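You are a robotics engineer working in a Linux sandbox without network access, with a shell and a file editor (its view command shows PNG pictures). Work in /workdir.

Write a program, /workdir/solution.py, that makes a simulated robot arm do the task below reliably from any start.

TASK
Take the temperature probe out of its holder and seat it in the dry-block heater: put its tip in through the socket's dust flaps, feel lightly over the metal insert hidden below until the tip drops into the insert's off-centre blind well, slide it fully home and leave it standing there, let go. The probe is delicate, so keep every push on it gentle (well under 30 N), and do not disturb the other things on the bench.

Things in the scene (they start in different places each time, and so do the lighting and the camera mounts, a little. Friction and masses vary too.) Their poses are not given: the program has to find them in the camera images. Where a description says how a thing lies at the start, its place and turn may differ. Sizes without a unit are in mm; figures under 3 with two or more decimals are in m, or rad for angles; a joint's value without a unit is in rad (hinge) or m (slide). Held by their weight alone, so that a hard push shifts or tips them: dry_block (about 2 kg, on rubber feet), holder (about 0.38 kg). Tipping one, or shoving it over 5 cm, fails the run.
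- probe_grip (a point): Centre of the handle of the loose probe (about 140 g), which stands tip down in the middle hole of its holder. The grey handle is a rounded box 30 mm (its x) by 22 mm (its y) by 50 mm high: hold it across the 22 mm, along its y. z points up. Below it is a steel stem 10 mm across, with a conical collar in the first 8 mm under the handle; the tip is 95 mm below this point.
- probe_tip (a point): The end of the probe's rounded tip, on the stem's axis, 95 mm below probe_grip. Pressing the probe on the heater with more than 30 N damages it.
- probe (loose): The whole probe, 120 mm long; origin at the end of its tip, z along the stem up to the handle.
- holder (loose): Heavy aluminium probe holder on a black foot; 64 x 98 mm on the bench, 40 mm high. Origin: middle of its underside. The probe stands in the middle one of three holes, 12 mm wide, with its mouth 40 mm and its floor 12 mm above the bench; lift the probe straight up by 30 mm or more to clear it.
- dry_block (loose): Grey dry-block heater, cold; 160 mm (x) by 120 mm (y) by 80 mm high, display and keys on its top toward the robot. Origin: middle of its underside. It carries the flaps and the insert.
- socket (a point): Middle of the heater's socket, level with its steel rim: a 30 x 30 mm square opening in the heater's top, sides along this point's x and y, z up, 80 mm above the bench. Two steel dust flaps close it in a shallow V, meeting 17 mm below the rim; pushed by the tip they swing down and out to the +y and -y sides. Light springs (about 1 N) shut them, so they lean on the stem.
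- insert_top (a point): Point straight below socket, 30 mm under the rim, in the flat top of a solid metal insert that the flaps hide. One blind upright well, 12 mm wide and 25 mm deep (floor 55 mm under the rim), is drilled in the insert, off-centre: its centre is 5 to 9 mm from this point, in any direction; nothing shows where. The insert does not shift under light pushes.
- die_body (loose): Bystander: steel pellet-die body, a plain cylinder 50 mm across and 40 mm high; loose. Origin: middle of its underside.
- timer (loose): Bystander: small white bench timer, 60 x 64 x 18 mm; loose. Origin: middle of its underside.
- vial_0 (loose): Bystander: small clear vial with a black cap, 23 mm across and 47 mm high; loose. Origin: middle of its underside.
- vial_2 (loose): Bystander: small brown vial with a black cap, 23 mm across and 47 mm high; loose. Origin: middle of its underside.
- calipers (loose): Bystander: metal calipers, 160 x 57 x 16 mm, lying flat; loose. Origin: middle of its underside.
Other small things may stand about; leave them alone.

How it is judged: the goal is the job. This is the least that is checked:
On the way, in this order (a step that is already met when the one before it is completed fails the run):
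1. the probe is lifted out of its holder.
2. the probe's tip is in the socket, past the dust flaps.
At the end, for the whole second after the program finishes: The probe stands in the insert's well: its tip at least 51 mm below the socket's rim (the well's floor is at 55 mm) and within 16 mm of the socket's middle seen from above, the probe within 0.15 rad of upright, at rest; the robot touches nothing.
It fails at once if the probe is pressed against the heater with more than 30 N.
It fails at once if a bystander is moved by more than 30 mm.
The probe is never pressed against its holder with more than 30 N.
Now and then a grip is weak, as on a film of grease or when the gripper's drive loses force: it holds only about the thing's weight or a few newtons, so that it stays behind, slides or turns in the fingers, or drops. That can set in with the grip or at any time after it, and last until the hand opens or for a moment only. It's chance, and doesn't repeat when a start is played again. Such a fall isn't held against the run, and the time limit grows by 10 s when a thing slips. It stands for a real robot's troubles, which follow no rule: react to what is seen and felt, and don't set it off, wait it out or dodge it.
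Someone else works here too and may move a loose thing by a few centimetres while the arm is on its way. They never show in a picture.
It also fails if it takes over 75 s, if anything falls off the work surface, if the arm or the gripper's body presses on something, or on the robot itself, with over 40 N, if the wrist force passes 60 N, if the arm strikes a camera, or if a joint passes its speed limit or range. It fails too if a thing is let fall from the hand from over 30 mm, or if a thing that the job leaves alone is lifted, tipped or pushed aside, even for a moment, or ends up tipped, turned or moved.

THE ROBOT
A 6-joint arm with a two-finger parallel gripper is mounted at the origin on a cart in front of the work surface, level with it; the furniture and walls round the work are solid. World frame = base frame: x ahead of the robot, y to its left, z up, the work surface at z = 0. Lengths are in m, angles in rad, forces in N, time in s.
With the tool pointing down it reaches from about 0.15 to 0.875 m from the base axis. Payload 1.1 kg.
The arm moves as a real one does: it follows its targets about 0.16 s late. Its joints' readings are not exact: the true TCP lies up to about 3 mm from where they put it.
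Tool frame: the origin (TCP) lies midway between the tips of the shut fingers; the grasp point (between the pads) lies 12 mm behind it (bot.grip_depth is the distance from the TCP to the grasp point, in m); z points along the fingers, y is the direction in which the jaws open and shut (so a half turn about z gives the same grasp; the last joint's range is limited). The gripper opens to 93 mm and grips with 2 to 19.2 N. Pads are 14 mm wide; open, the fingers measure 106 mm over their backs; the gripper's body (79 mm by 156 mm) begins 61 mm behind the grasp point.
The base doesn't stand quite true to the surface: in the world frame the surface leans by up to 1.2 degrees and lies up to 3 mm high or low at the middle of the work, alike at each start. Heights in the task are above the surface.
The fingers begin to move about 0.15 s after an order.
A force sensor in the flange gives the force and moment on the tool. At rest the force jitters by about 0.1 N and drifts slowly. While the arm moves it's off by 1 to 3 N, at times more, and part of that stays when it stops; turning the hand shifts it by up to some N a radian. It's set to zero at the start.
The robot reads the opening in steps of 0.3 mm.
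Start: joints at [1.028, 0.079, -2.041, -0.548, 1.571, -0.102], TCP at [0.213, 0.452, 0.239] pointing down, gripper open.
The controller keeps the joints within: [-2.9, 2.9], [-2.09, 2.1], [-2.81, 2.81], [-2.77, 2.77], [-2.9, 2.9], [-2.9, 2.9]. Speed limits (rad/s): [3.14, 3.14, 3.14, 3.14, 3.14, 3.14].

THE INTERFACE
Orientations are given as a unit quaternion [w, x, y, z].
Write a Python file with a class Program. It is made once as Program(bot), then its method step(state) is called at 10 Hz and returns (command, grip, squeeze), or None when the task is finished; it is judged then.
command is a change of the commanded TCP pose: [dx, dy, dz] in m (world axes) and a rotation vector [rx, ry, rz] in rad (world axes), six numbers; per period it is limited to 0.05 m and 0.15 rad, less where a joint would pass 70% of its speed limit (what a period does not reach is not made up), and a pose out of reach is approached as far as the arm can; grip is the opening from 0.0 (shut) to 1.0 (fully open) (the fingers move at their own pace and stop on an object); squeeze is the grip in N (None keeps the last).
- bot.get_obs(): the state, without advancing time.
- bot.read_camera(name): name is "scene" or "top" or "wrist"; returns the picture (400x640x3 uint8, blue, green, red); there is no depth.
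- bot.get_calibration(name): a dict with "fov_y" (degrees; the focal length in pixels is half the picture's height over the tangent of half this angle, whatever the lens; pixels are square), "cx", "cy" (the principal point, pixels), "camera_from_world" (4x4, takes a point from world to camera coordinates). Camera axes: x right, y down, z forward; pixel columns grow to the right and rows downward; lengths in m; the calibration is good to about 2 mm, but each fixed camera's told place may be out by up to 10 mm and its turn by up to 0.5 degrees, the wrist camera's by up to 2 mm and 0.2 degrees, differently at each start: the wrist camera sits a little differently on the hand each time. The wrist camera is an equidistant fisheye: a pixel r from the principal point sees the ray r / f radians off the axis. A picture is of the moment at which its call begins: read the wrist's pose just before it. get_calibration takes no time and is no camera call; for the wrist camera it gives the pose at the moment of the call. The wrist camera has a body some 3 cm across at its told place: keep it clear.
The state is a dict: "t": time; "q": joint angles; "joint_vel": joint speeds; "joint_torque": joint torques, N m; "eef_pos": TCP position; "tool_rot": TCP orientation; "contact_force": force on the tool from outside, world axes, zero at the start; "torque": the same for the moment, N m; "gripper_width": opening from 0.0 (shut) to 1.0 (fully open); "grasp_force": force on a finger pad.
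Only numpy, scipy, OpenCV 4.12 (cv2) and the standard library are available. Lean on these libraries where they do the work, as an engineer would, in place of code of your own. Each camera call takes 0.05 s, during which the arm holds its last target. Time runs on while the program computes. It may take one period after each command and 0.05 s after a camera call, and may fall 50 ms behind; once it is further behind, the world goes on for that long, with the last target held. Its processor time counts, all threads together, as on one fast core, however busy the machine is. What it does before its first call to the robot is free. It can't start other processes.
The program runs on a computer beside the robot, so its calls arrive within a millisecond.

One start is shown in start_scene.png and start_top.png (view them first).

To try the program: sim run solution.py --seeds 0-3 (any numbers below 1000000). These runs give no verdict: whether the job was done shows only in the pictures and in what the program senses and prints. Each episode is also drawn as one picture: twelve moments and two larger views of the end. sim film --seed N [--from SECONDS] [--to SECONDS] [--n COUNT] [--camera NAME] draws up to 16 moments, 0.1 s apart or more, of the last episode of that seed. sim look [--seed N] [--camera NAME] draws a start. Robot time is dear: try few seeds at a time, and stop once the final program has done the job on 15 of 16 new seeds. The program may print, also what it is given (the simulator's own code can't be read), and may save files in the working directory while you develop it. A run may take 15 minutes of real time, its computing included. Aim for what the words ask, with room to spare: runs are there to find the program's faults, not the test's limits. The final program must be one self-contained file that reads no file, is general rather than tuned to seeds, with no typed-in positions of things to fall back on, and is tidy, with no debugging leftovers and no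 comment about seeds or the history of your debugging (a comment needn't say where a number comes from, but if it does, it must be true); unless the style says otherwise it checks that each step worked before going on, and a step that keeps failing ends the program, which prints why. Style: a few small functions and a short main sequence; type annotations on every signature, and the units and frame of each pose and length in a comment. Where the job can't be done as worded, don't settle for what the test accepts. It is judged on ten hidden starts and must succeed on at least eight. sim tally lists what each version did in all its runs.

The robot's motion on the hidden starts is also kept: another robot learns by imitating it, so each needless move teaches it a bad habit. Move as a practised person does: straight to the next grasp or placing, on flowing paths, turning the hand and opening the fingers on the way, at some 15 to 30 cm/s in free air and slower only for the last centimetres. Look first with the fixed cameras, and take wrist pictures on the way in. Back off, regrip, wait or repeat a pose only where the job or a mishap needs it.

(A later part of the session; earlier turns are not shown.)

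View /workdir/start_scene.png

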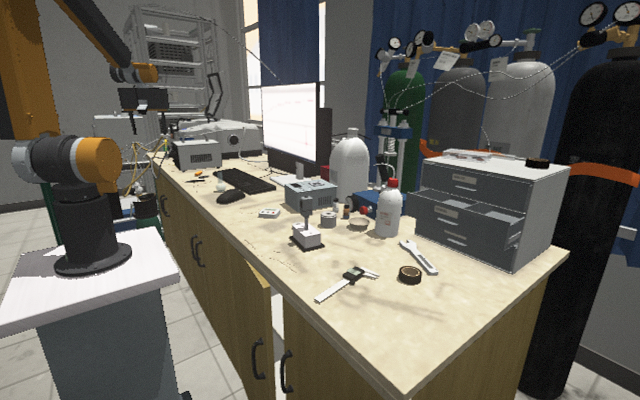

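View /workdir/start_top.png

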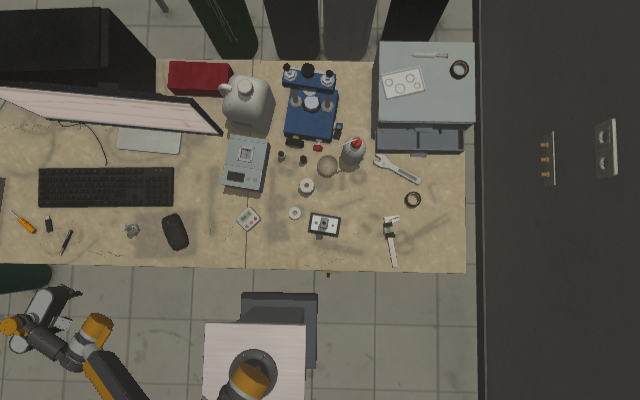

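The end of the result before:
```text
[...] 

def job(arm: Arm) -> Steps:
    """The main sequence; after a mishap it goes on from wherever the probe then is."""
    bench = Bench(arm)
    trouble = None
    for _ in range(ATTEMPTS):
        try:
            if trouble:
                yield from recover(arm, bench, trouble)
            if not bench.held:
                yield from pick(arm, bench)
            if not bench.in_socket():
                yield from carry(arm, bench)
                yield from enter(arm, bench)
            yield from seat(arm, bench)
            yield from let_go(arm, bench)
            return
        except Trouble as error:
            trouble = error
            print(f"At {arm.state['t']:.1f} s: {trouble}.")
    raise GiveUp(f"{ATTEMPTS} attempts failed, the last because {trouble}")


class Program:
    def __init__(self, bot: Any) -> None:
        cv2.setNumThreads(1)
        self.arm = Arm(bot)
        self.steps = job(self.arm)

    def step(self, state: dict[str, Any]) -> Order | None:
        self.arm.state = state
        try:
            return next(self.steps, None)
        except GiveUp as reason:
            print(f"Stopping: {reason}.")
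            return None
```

```bash
cd /workdir && sed -n 300,510p solution.py
```

```bash
cd /workdir && sim run solution.py --seeds 400-407
```

```text
def find_standing(view: View, probe: Pose, pivot: float, reach: float) -> Pose | None:
    """The pose of a probe that leans about the point pivot (m) above its tip, its top within reach (m) of it."""
    hinge = probe.advanced(pivot).pos  # m
    length = PROBE_LENGTH - pivot  # m, from the hinge to the top
    top = search(view, HANDLE_TOP, upright(hinge + length * UP, 0.0), reach, np.pi / 2, 0.0008)
    for _ in range(2):
        axis = top.pos - hinge
        axis[2] = np.sqrt(max(length ** 2 - axis[:2] @ axis[:2], 1e-4))
        top, agreement = refine(view, HANDLE_TOP, aimed(Pose(hinge + axis, top.rot), axis), height_known=True)
    disc_agreement = refine(view, DISC, top, height_known=True)[1]
    return top.advanced(-PROBE_LENGTH) if agreement > 0.45 and disc_agreement > 0.7 else None


def measure_disc(view: View, start: Pose) -> Array | None:
    """The middle (m) of the disc near start. Its range comes from its narrower diameters, as shadows only widen it."""
    disc, agreement = refine(view, DISC, start)
    if agreement < 0.7:
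        return None
    pixels = view.project(disc.apply(DISC[:, :3]))
    edges, across, found = snap_edges(view, DISC, disc, 2.0)
    excess = np.sum((edges - pixels) * across, 1).reshape(2, -1).sum(0)  # pixels, one per diameter
    diameters = np.linalg.norm(np.subtract(*pixels.reshape(2, -1, 2)), axis=1)  # pixels
    whole = found.reshape(2, -1).all(0)
    scale = 1 + np.quantile((excess / diameters)[whole], 0.3) if whole.any() else 1.0
    return view.eye + (disc.pos - view.eye) / scale


def find_handle(view: View, probe: Pose) -> Array | None:
    """The middle (m) of the handle's top, looked for round where it would be for this pose of the probe."""
    expected = probe.advanced(PROBE_LENGTH)
    top = measure_disc(view, expected)
    for rise in (0.0, -0.02):  # m
        if top is None:
            rough = search(view, HANDLE_TOP, expected.shifted(rise * UP), 0.03, 0.05, 0.001)
            top = measure_disc(view, aimed(Pose(rough.pos, expected.rot), rough.pos - probe.pos))
    return top


# ---------------------------------------------------------------- the arm

class Arm:
    """The arm's readings and its commanded TCP pose. Its generators yield one order per period."""

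    def __init__(self, bot: Any) -> None:
        self.bot = bot
        self.state = bot.get_obs()
        self.target = self.tcp
        self.velocity, self.spin = ZERO, ZERO  # m/s, rad/s
        self.opening = STROKE  # m, as ordered
        self.forces: deque[Array] = deque(maxlen=6)  # N, the latest readings
        self.since_view = 0  # periods
        self.has_loosened = False
        hand = Rotation.from_euler("y", -LEAN) * Rotation.from_euler("x", np.pi)
        self.grasp = Pose(GRIP_HEIGHT * UP, hand).advanced(bot.grip_depth)  # TCP in the probe's frame

    @property
    def tcp(self) -> Pose:
        return Pose(np.array(self.state["eef_pos"]), Rotation.from_quat(np.roll(self.state["tool_rot"], -1)))

    @property
    def force(self) -> Array:
        """Force on the tool (N), with the sensor's offset."""
        return np.array(self.state["contact_force"])

    @property
    def width(self) -> float:
        """Gap between the fingers (m)."""
        return self.state["gripper_width"] * STROKE

    @property
    def firm(self) -> bool:
        """Whether the fingers press about as hard as ordered."""
        return self.state["grasp_force"] > SQUEEZE / 2

    def view(self, name: str = "wrist") -> View:
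        """Take a picture, and bring the readings up to its moment."""
        self.state, self.since_view = self.bot.get_obs(), 0
        calibration = self.bot.get_calibration(name)
        return View(self.bot.read_camera(name), calibration, self.tcp if name == "wrist" else None, self.width)

    def send(self, shift: Array, turn: Array = ZERO) -> Steps:
        """Change the target by shift (m) and turn (rad) in one period."""
        self.target = Pose(self.target.pos + shift, Rotation.from_rotvec(turn) * self.target.rot)
        self.velocity, self.spin = shift / PERIOD, turn / PERIOD
        self.since_view += 1
        yield np.r_[shift, turn], self.opening / STROKE, SQUEEZE
        self.forces.append(self.force)

    def wait(self, periods: int) -> Steps:
        for _ in range(periods):
            yield from self.send(ZERO)

    def halt(self) -> Steps:
        """Take back whatever part of the ordered shift the arm has not made, which ends a push."""
        yield from self.send(limited(self.tcp.pos - self.target.pos, 0.02))

    def move(self, goal: Callable[[], Pose], speed: float, look: Callable[[], None] | None = None,
             near: float = 0.0, pass_speed: float = 0.0) -> Steps:
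        """Head for the TCP pose goal(), which look() may revise, at up to speed (m/s).

        Stops there, or flows on into the next move at pass_speed (m/s) once within near (m) of it.
        """
        while True:
            if look and self.since_view >= 3:
                look()
            aim = goal()
            gap, turn = aim.pos - self.target.pos, (aim.rot * self.target.rot.inv()).as_rotvec()
            distance = np.linalg.norm(gap)
            if distance < near or (distance < 3e-4 and np.linalg.norm(turn) < 0.005):
                return
            pace = min(speed, np.sqrt(pass_speed ** 2 + 0.8 * max(distance - near, 0.001)))
            velocity = self.velocity + limited(limited(gap / PERIOD, pace) - self.velocity, 0.08)
            share = min(1.0, 1.3 * pace * PERIOD / max(distance - near, 1e-6))
            spin = self.spin + limited(limited(turn * share / PERIOD, 1.0) - self.spin, 0.4)
            yield from self.send(velocity * PERIOD, spin * PERIOD)


# ---------------------------------------------------------------- what is known of the bench

class Bench:
    """The poses of heater, holder and probe, kept up to date from pictures."""

    def __init__(self, arm: Arm) -> None:
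        self.arm = arm
        view = arm.view("top")
        self.heater = find_on_bench(view, HEATER, RIM_HEIGHT, "heater")
        self.holder = find_on_bench(view, HOLDER, HOLDER_HEIGHT, "holder")
        self.loose = self.holder.advanced(-HOLE_DEPTH)  # the probe while it isn't held
        self.seen = False  # whether the wrist camera has confirmed self.loose
        self.held: Pose | None = None  # the probe in the TCP's frame
        self.gripped = self.loose  # self.held as it was when the fingers closed
        self.shift = ZERO  # m, of the handle's top since then, in the frame self.gripped

    @property
    def probe(self) -> Pose:
        return self.arm.tcp * self.held if self.held else self.loose

    @property
    def depth(self) -> float:
        """How far the tip is below the socket's rim (m)."""
        return float(self.heater.pos[2] - self.probe.pos[2])

    def in_socket(self) -> bool:
        return self.depth > FLAP_DEPTH and apart(self.probe, self.heater) < 0.025

    def in_well(self) -> bool:
        return self.in_socket() and self.depth > INSERT_DEPTH + 0.006

    def hand_at(self, offset: Array) -> Pose:
        """TCP pose that has the held probe upright with its tip at offset (m, heater's frame)."""
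        return upright(self.heater.apply(offset), 0.0) * self.held.inv()

    def look_at_probe(self) -> None:
        """Find the loose probe where it was left: in the socket or in the holder."""
        if apart(self.arm.tcp, self.loose) > SIGHT:
            return
        view = self.arm.view()
        self.heater = track(view, HEATER, self.heater) or self.heater
        if self.in_socket():
            probe = find_standing(view, self.loose, 0.0, 0.03)
        else:
            holder = track(view, HOLDER, self.holder)
            if holder and apart(holder, self.holder) > 0.008:
                self.loose, self.seen = holder.advanced(-HOLE_DEPTH), False
            self.holder = holder or self.holder
            probe = find_standing(view, self.holder.advanced(-HOLE_DEPTH), 0.0165, 0.015)
        if probe:
            self.loose, self.seen = probe, True

    def set_held(self, top: Array, axis: Array) -> None:
        """Place the probe in the hand from its handle's top (m, world) and the direction of its axis."""
        to_hand = self.arm.tcp.inv()
        square = Pose(to_hand.apply(top), self.arm.grasp.rot.inv())
        axis = to_hand.rot.apply(axis) * [1, 0, 1]  # TCP's frame; the pads keep the axis square to y
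        if axis @ square.rot.apply(UP) < np.cos(0.45) * np.linalg.norm(axis):
            raise GiveUp("the probe has turned too far in the fingers")
        self.held = aimed(square, axis).advanced(-PROBE_LENGTH)

    def look_at_grip(self) -> View:
        """Follow the probe as it slides or turns between the pads."""
        view = self.arm.view()
        if self.arm.width < HANDLE_WIDTH - 0.004:
            self.release()
            if not self.in_socket() and apart(self.loose, self.holder) > 0.04:
                raise GiveUp("the probe has fallen from the fingers, away from its holder and the socket")
            raise Trouble("the probe has left the fingers")
        top = find_handle(view, self.probe)
        if top is not None:
            at_first = self.arm.tcp * self.gripped
            seen = at_first.inv().apply(top) - PROBE_LENGTH * UP  # m, like self.shift
            shift = np.where(np.abs(seen - self.shift) > SHIFT_NOISE, seen, self.shift)
            shift[np.abs(seen) < SHIFT_NOISE / 2] = 0.0
            if np.any(shift != self.shift):
                self.shift = shift
                lever = PROBE_LENGTH + shift[2] - self.gripped.inv().apply(-PAD_MIDDLE * UP)[2]  # m, pads to top
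                slope = np.clip(shift[0] / max(lever, 0.022), -0.25, 0.25)
                self.set_held(at_first.apply(shift + PROBE_LENGTH * UP), at_first.rot.apply([slope, 0.0, 1.0]))
        return view

    def accept_hold(self) -> None:
        """Measure slips from the way the probe sits in the hand now."""
        self.gripped, self.shift = self.held, ZERO

    def release(self) -> None:
        self.loose, self.held = self.probe, None

    def slipped(self) -> float:
        """How far the tip has moved in the hand since the fingers closed (m)."""
        return float(np.linalg.norm(self.held.pos - self.gripped.pos))

    def watch_lift(self) -> None:
```

```text
seed 400: ran (18.41 s, 0.31 s of it while the program computed)
  peaks (forces smoothed over 0.04 s; joint_speed as a share of its limit): {'wrist_N': 6.1, 'joint_speed': 0.26}
  printed:
    The probe is seated: its tip is 55 mm below the rim and it leans 0.01 rad.
seed 401: ran (29.76 s, 0.36 s of it while the program computed)
  peaks (forces smoothed over 0.04 s; joint_speed as a share of its limit): {'wrist_N': 5.53, 'joint_speed': 0.33}; upsets: ['dry_block was moved 19 mm at 7.0 s']
  printed:
    At 11.1 s: the fingers have lost their force.
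    At 16.3 s: the probe gives way in the fingers.
    The probe is seated: its tip is 55 mm below the rim and it leans 0.10 rad.
seed 402: ran (26.62 s, 0.32 s of it while the program computed)
  peaks (forces smoothed over 0.04 s; joint_speed as a share of its limit): {'wrist_N': 6.98, 'joint_speed': 0.24}; upsets: ['dry_block was moved 20 mm at 1.7 s']
  printed:
    At 13.0 s: the probe gives way in the fingers.
    The probe is seated: its tip is 56 mm below the rim and it leans 0.10 rad.
seed 403: ran (16.51 s, 0.31 s of it while the program computed)
  peaks (forces smoothed over 0.04 s; joint_speed as a share of its limit): {'wrist_N': 6.45, 'joint_speed': 0.24}; upsets: ['dry_block was moved 28 mm at 7.8 s']
  printed:
    The probe is seated: its tip is 55 mm below the rim and it leans 0.01 rad.
seed 404: ran (16.12 s, 0.23 s of it while the program computed)
  peaks (forces smoothed over 0.04 s; joint_speed as a share of its limit): {'wrist_N': 6.1, 'joint_speed': 0.28}; upsets: ['dry_block was moved 27 mm at 6.5 s']
  printed:
    The probe is seated: its tip is 55 mm below the rim and it leans 0.04 rad.
seed 405: ran (16.21 s, 0.36 s of it while the program computed)
  peaks (forces smoothed over 0.04 s; joint_speed as a share of its limit): {'wrist_N': 6.76, 'joint_speed': 0.27}
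  printed:
    The probe is seated: its tip is 54 mm below the rim and it leans 0.02 rad.
seed 406: ran (15.26 s, 0.41 s of it while the program computed)
  peaks (forces smoothed over 0.04 s; joint_speed as a share of its limit): {'wrist_N': 4.46, 'joint_speed': 0.3}
  printed:
    The probe is seated: its tip is 56 mm below the rim and it leans 0.11 rad.
seed 407: ran (15.46 s, 0.26 s of it while the program computed)
  peaks (forces smoothed over 0.04 s; joint_speed as a share of its limit): {'wrist_N': 6.48, 'joint_speed': 0.51}
  printed:
    The probe is seated: its tip is 53 mm below the rim and it leans 0.06 rad.
seed 400 drawn, picture: /workdir/pics/film_79_400.png
seed 401 drawn, picture: /workdir/pics/film_79_401.png
seed 402 drawn, picture: /workdir/pics/film_79_402.png
seed 403 drawn, picture: /workdir/pics/film_79_403.png
seed 404 drawn, picture: /workdir/pics/film_79_404.png
seed 405 drawn, picture: /workdir/pics/film_79_405.png
seed 406 drawn, picture: /workdir/pics/film_79_406.png
seed 407 drawn, picture: /workdir/pics/film_79_407.png
8 run
```

View /workdir/pics/film_79_401.png

View /workdir/pics/film_79_402.png

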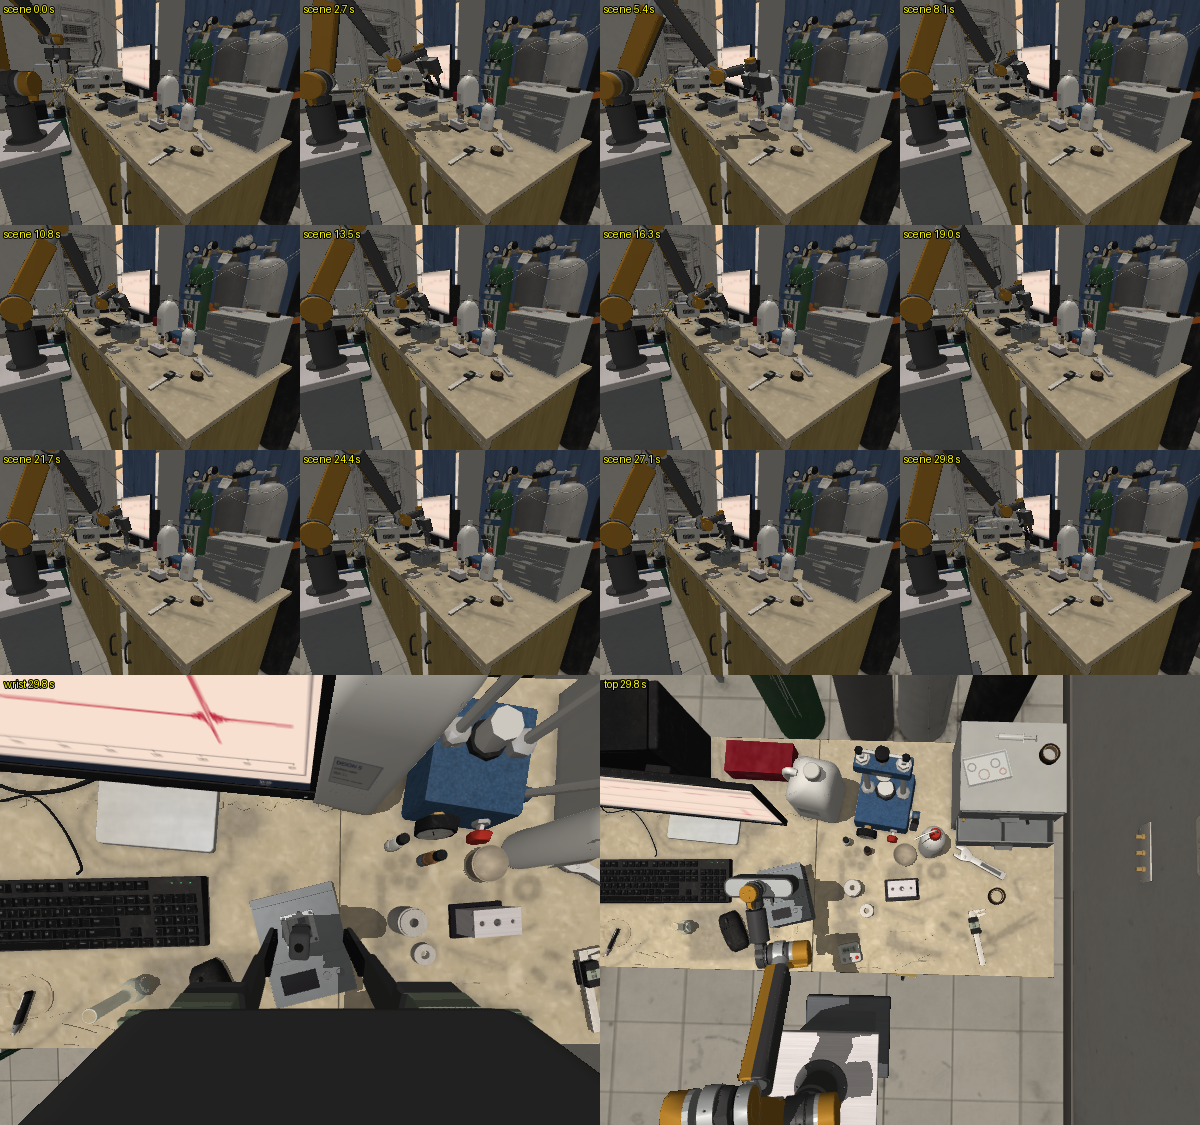

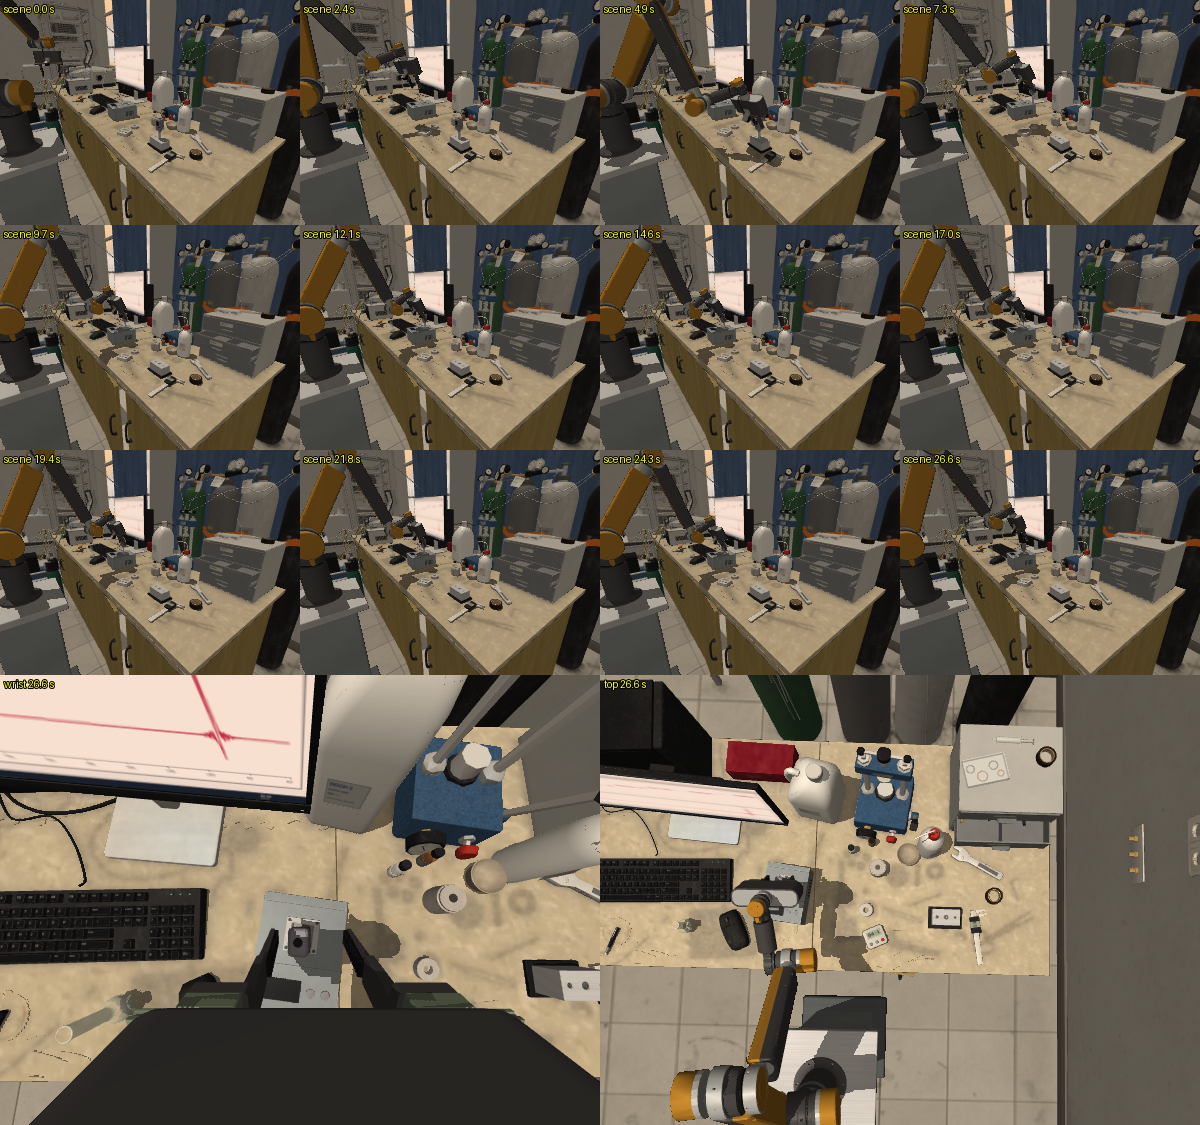

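```bash
cd /workdir && sim run solution.py --seeds 408-415
```

```text
seed 408: ran (14.44 s, 0.39 s of it while the program computed)
  peaks (forces smoothed over 0.04 s; joint_speed as a share of its limit): {'wrist_N': 3.61, 'joint_speed': 0.27}; upsets: ['dry_block was moved 26 mm at 2.0 s']
  printed:
    The probe is seated: its tip is 55 mm below the rim and it leans 0.04 rad.
seed 409: ran (17.46 s, 0.31 s of it while the program computed)
  peaks (forces smoothed over 0.04 s; joint_speed as a share of its limit): {'wrist_N': 5.74, 'joint_speed': 0.25}
  printed:
    The probe is seated: its tip is 56 mm below the rim and it leans 0.12 rad.
seed 410: ran (17.62 s, 0.42 s of it while the program computed)
  peaks (forces smoothed over 0.04 s; joint_speed as a share of its limit): {'wrist_N': 5.07, 'joint_speed': 0.24}
  printed:
    The probe is seated: its tip is 55 mm below the rim and it leans 0.02 rad.
seed 411: ran (25.52 s, 0.22 s of it while the program computed)
  peaks (forces smoothed over 0.04 s; joint_speed as a share of its limit): {'wrist_N': 9.41, 'joint_speed': 0.28}; upsets: ['dry_block was moved 29 mm at 8.0 s']
  printed:
    At 12.7 s: the probe gives way in the fingers.
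    The probe is seated: its tip is 54 mm below the rim and it leans 0.10 rad.
seed 412: ran (19.12 s, 0.37 s of it while the program computed)
  peaks (forces smoothed over 0.04 s; joint_speed as a share of its limit): {'wrist_N': 5.27, 'joint_speed': 0.21}
  printed:
    The probe is seated: its tip is 54 mm below the rim and it leans 0.09 rad.
seed 413: ran (18.6 s, 0.4 s of it while the program computed)
  peaks (forces smoothed over 0.04 s; joint_speed as a share of its limit): {'wrist_N': 7.56, 'joint_speed': 0.28}; upsets: ['dry_block was moved 29 mm at 2.3 s']
  printed:
    The probe is seated: its tip is 54 mm below the rim and it leans 0.01 rad.
seed 414: ran (17.29 s, 0.39 s of it while the program computed)
  peaks (forces smoothed over 0.04 s; joint_speed as a share of its limit): {'wrist_N': 5.86, 'joint_speed': 0.21}
  printed:
    The probe is seated: its tip is 55 mm below the rim and it leans 0.01 rad.
seed 415: ran (14.15 s, 0.35 s of it while the program computed)
  peaks (forces smoothed over 0.04 s; joint_speed as a share of its limit): {'wrist_N': 2.69, 'joint_speed': 0.35}
  printed:
    The probe is seated: its tip is 52 mm below the rim and it leans 0.08 rad.
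seed 408 drawn, picture: /workdir/pics/film_87_408.png
seed 409 drawn, picture: /workdir/pics/film_87_409.png
seed 410 drawn, picture: /workdir/pics/film_87_410.png
seed 411 drawn, picture: /workdir/pics/film_87_411.png
seed 412 drawn, picture: /workdir/pics/film_87_412.png
seed 413 drawn, picture: /workdir/pics/film_87_413.png
seed 414 drawn, picture: /workdir/pics/film_87_414.png
seed 415 drawn, picture: /workdir/pics/film_87_415.png
8 run
```

```bash
cd /workdir && python3 -c "
import cv2,glob,numpy as np
t=[]
for s in range(400,416):
    im=cv2.imread(sorted(glob.glob(f'pics/film_*_{s}.png'))[-1])[850:1030,210:390]
    im=cv2.resize(im,(360,360),interpolation=cv2.INTER_CUBIC); cv2.putText(im,str(s),(5,25),0,0.8,(0,255,255),2); t.append(im)
cv2.imwrite('ends.png',np.vstack([np.hstack(t[i:i+4]) for i in range(0,16,4)]))
"; sim tally | tail -30; sim film --seed 415 --from 10.5 --to 14.2 --n 9 --camera wrist
```

View /workdir/ends.png

```text
versions 1-12: 28 runs
version 13, dev.py: 12 runs, on seeds 100-111; peak wrist force 8 N, highest fall 0 mm, largest shift of a thing to be left alone 2 mm
version 14, f1.py: 3 runs, on seeds 106-108; peak wrist force 5 N, highest fall 0 mm, largest shift of a thing to be left alone 0 mm
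version 15, f1.py: 1 runs, on seeds 111; peak wrist force 4 N, highest fall 0 mm, largest shift of a thing to be left alone 1 mm
version 16, f3.py: 2 runs, on seeds 104-105; peak wrist force 2 N, highest fall 136 mm, largest shift of a thing to be left alone 4 mm
version 17, solution.py: 8 runs, on seeds 200-207; peak wrist force 11 N, highest fall 0 mm, largest shift of a thing to be left alone 2 mm
version 18, dev.py: 2 runs, on seeds 203,205; peak wrist force 5 N, highest fall 0 mm, largest shift of a thing to be left alone 2 mm
version 19, f4.py: 2 runs, on seeds 20,205; peak wrist force 7 N, highest fall 0 mm, largest shift of a thing to be left alone 2 mm
version 20, f1.py: 1 runs, on seeds 30; peak wrist force 5 N, highest fall 0 mm, largest shift of a thing to be left alone 1 mm
version 21, f2.py: 2 runs, on seeds 200-201; peak wrist force 7 N, highest fall 15 mm, largest shift of a thing to be left alone 2 mm
version 22, solution.py: 8 runs, on seeds 300-307; peak wrist force 7 N, highest fall 0 mm, largest shift of a thing to be left alone 1 mm
version 23, dev.py: 2 runs, on seeds 301-302; peak wrist force 6 N, highest fall 12 mm, largest shift of a thing to be left alone 1 mm
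version 24, solution.py as it stands: 16 runs, on seeds 400-415; peak wrist force 9 N, highest fall 0 mm, largest shift of a thing to be left alone 2 mm
picture: /workdir/pics/part_2_415.png
```

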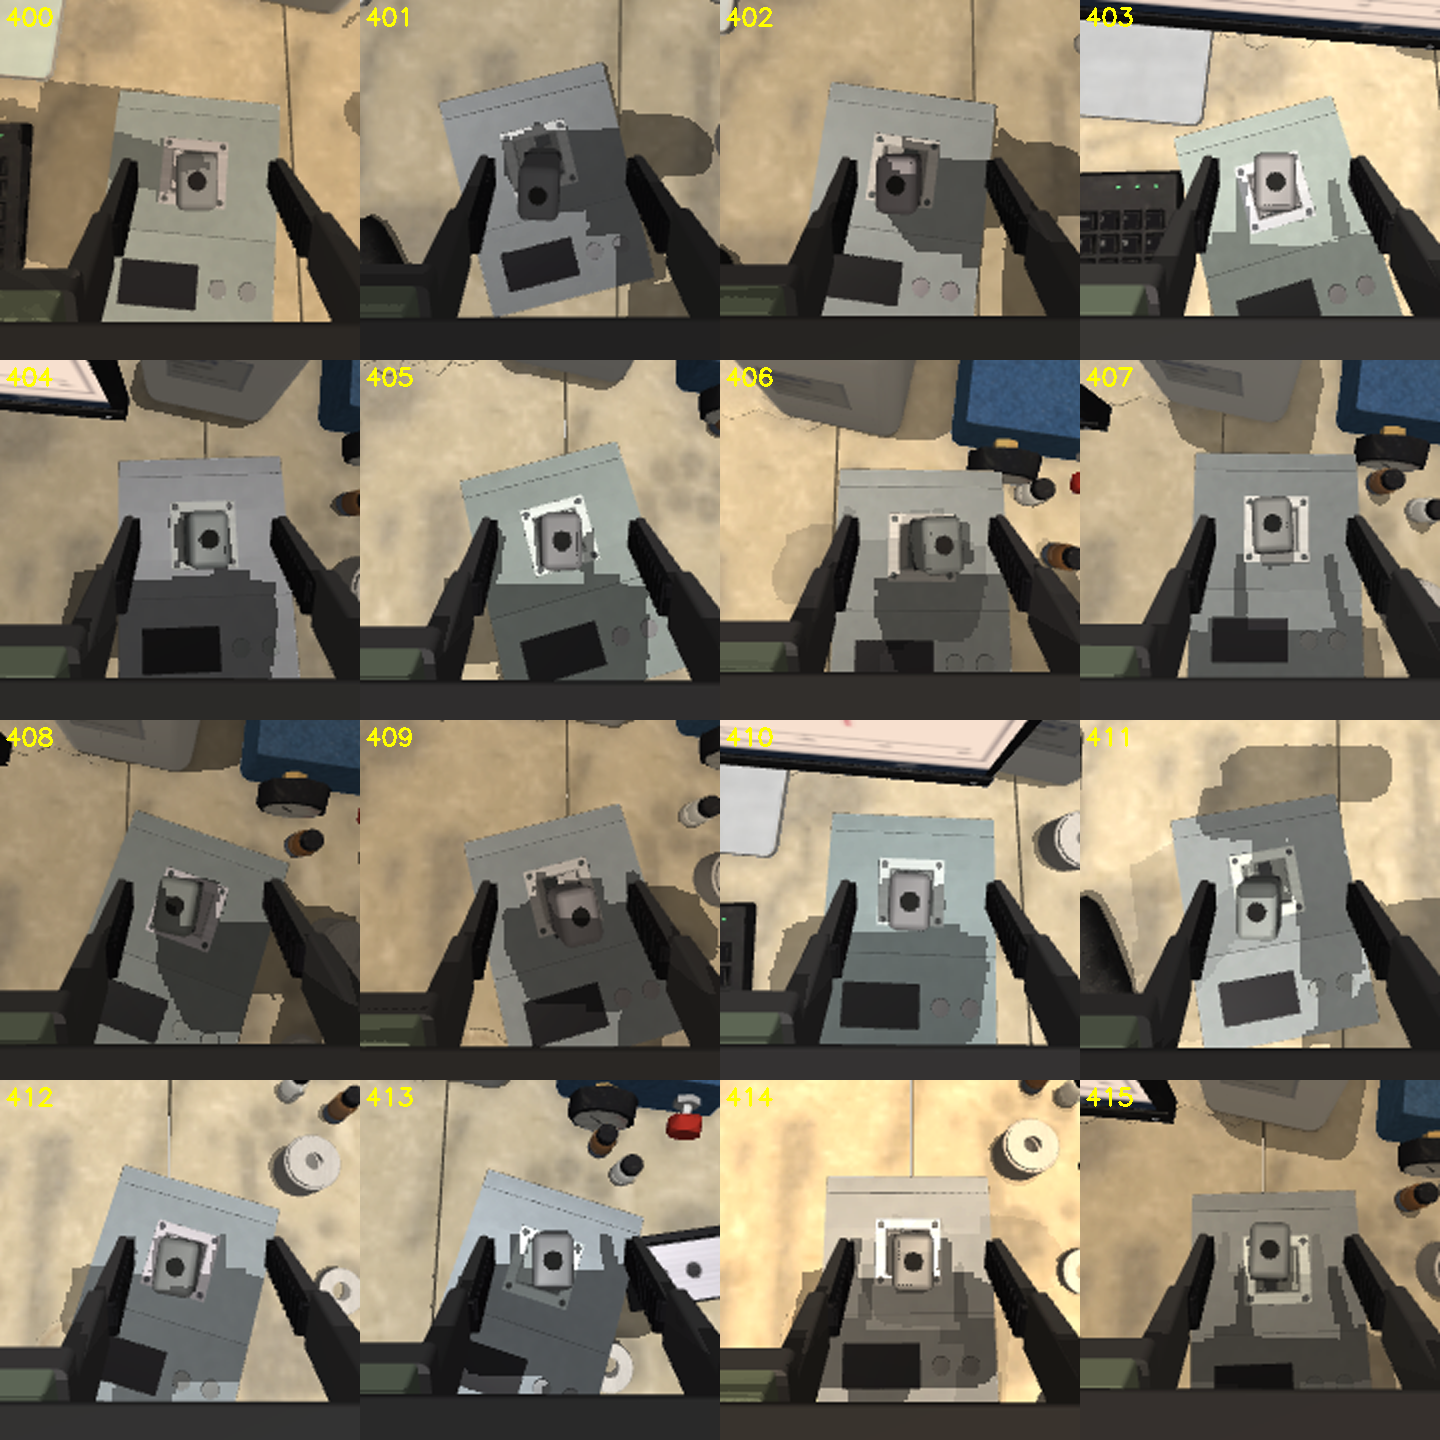

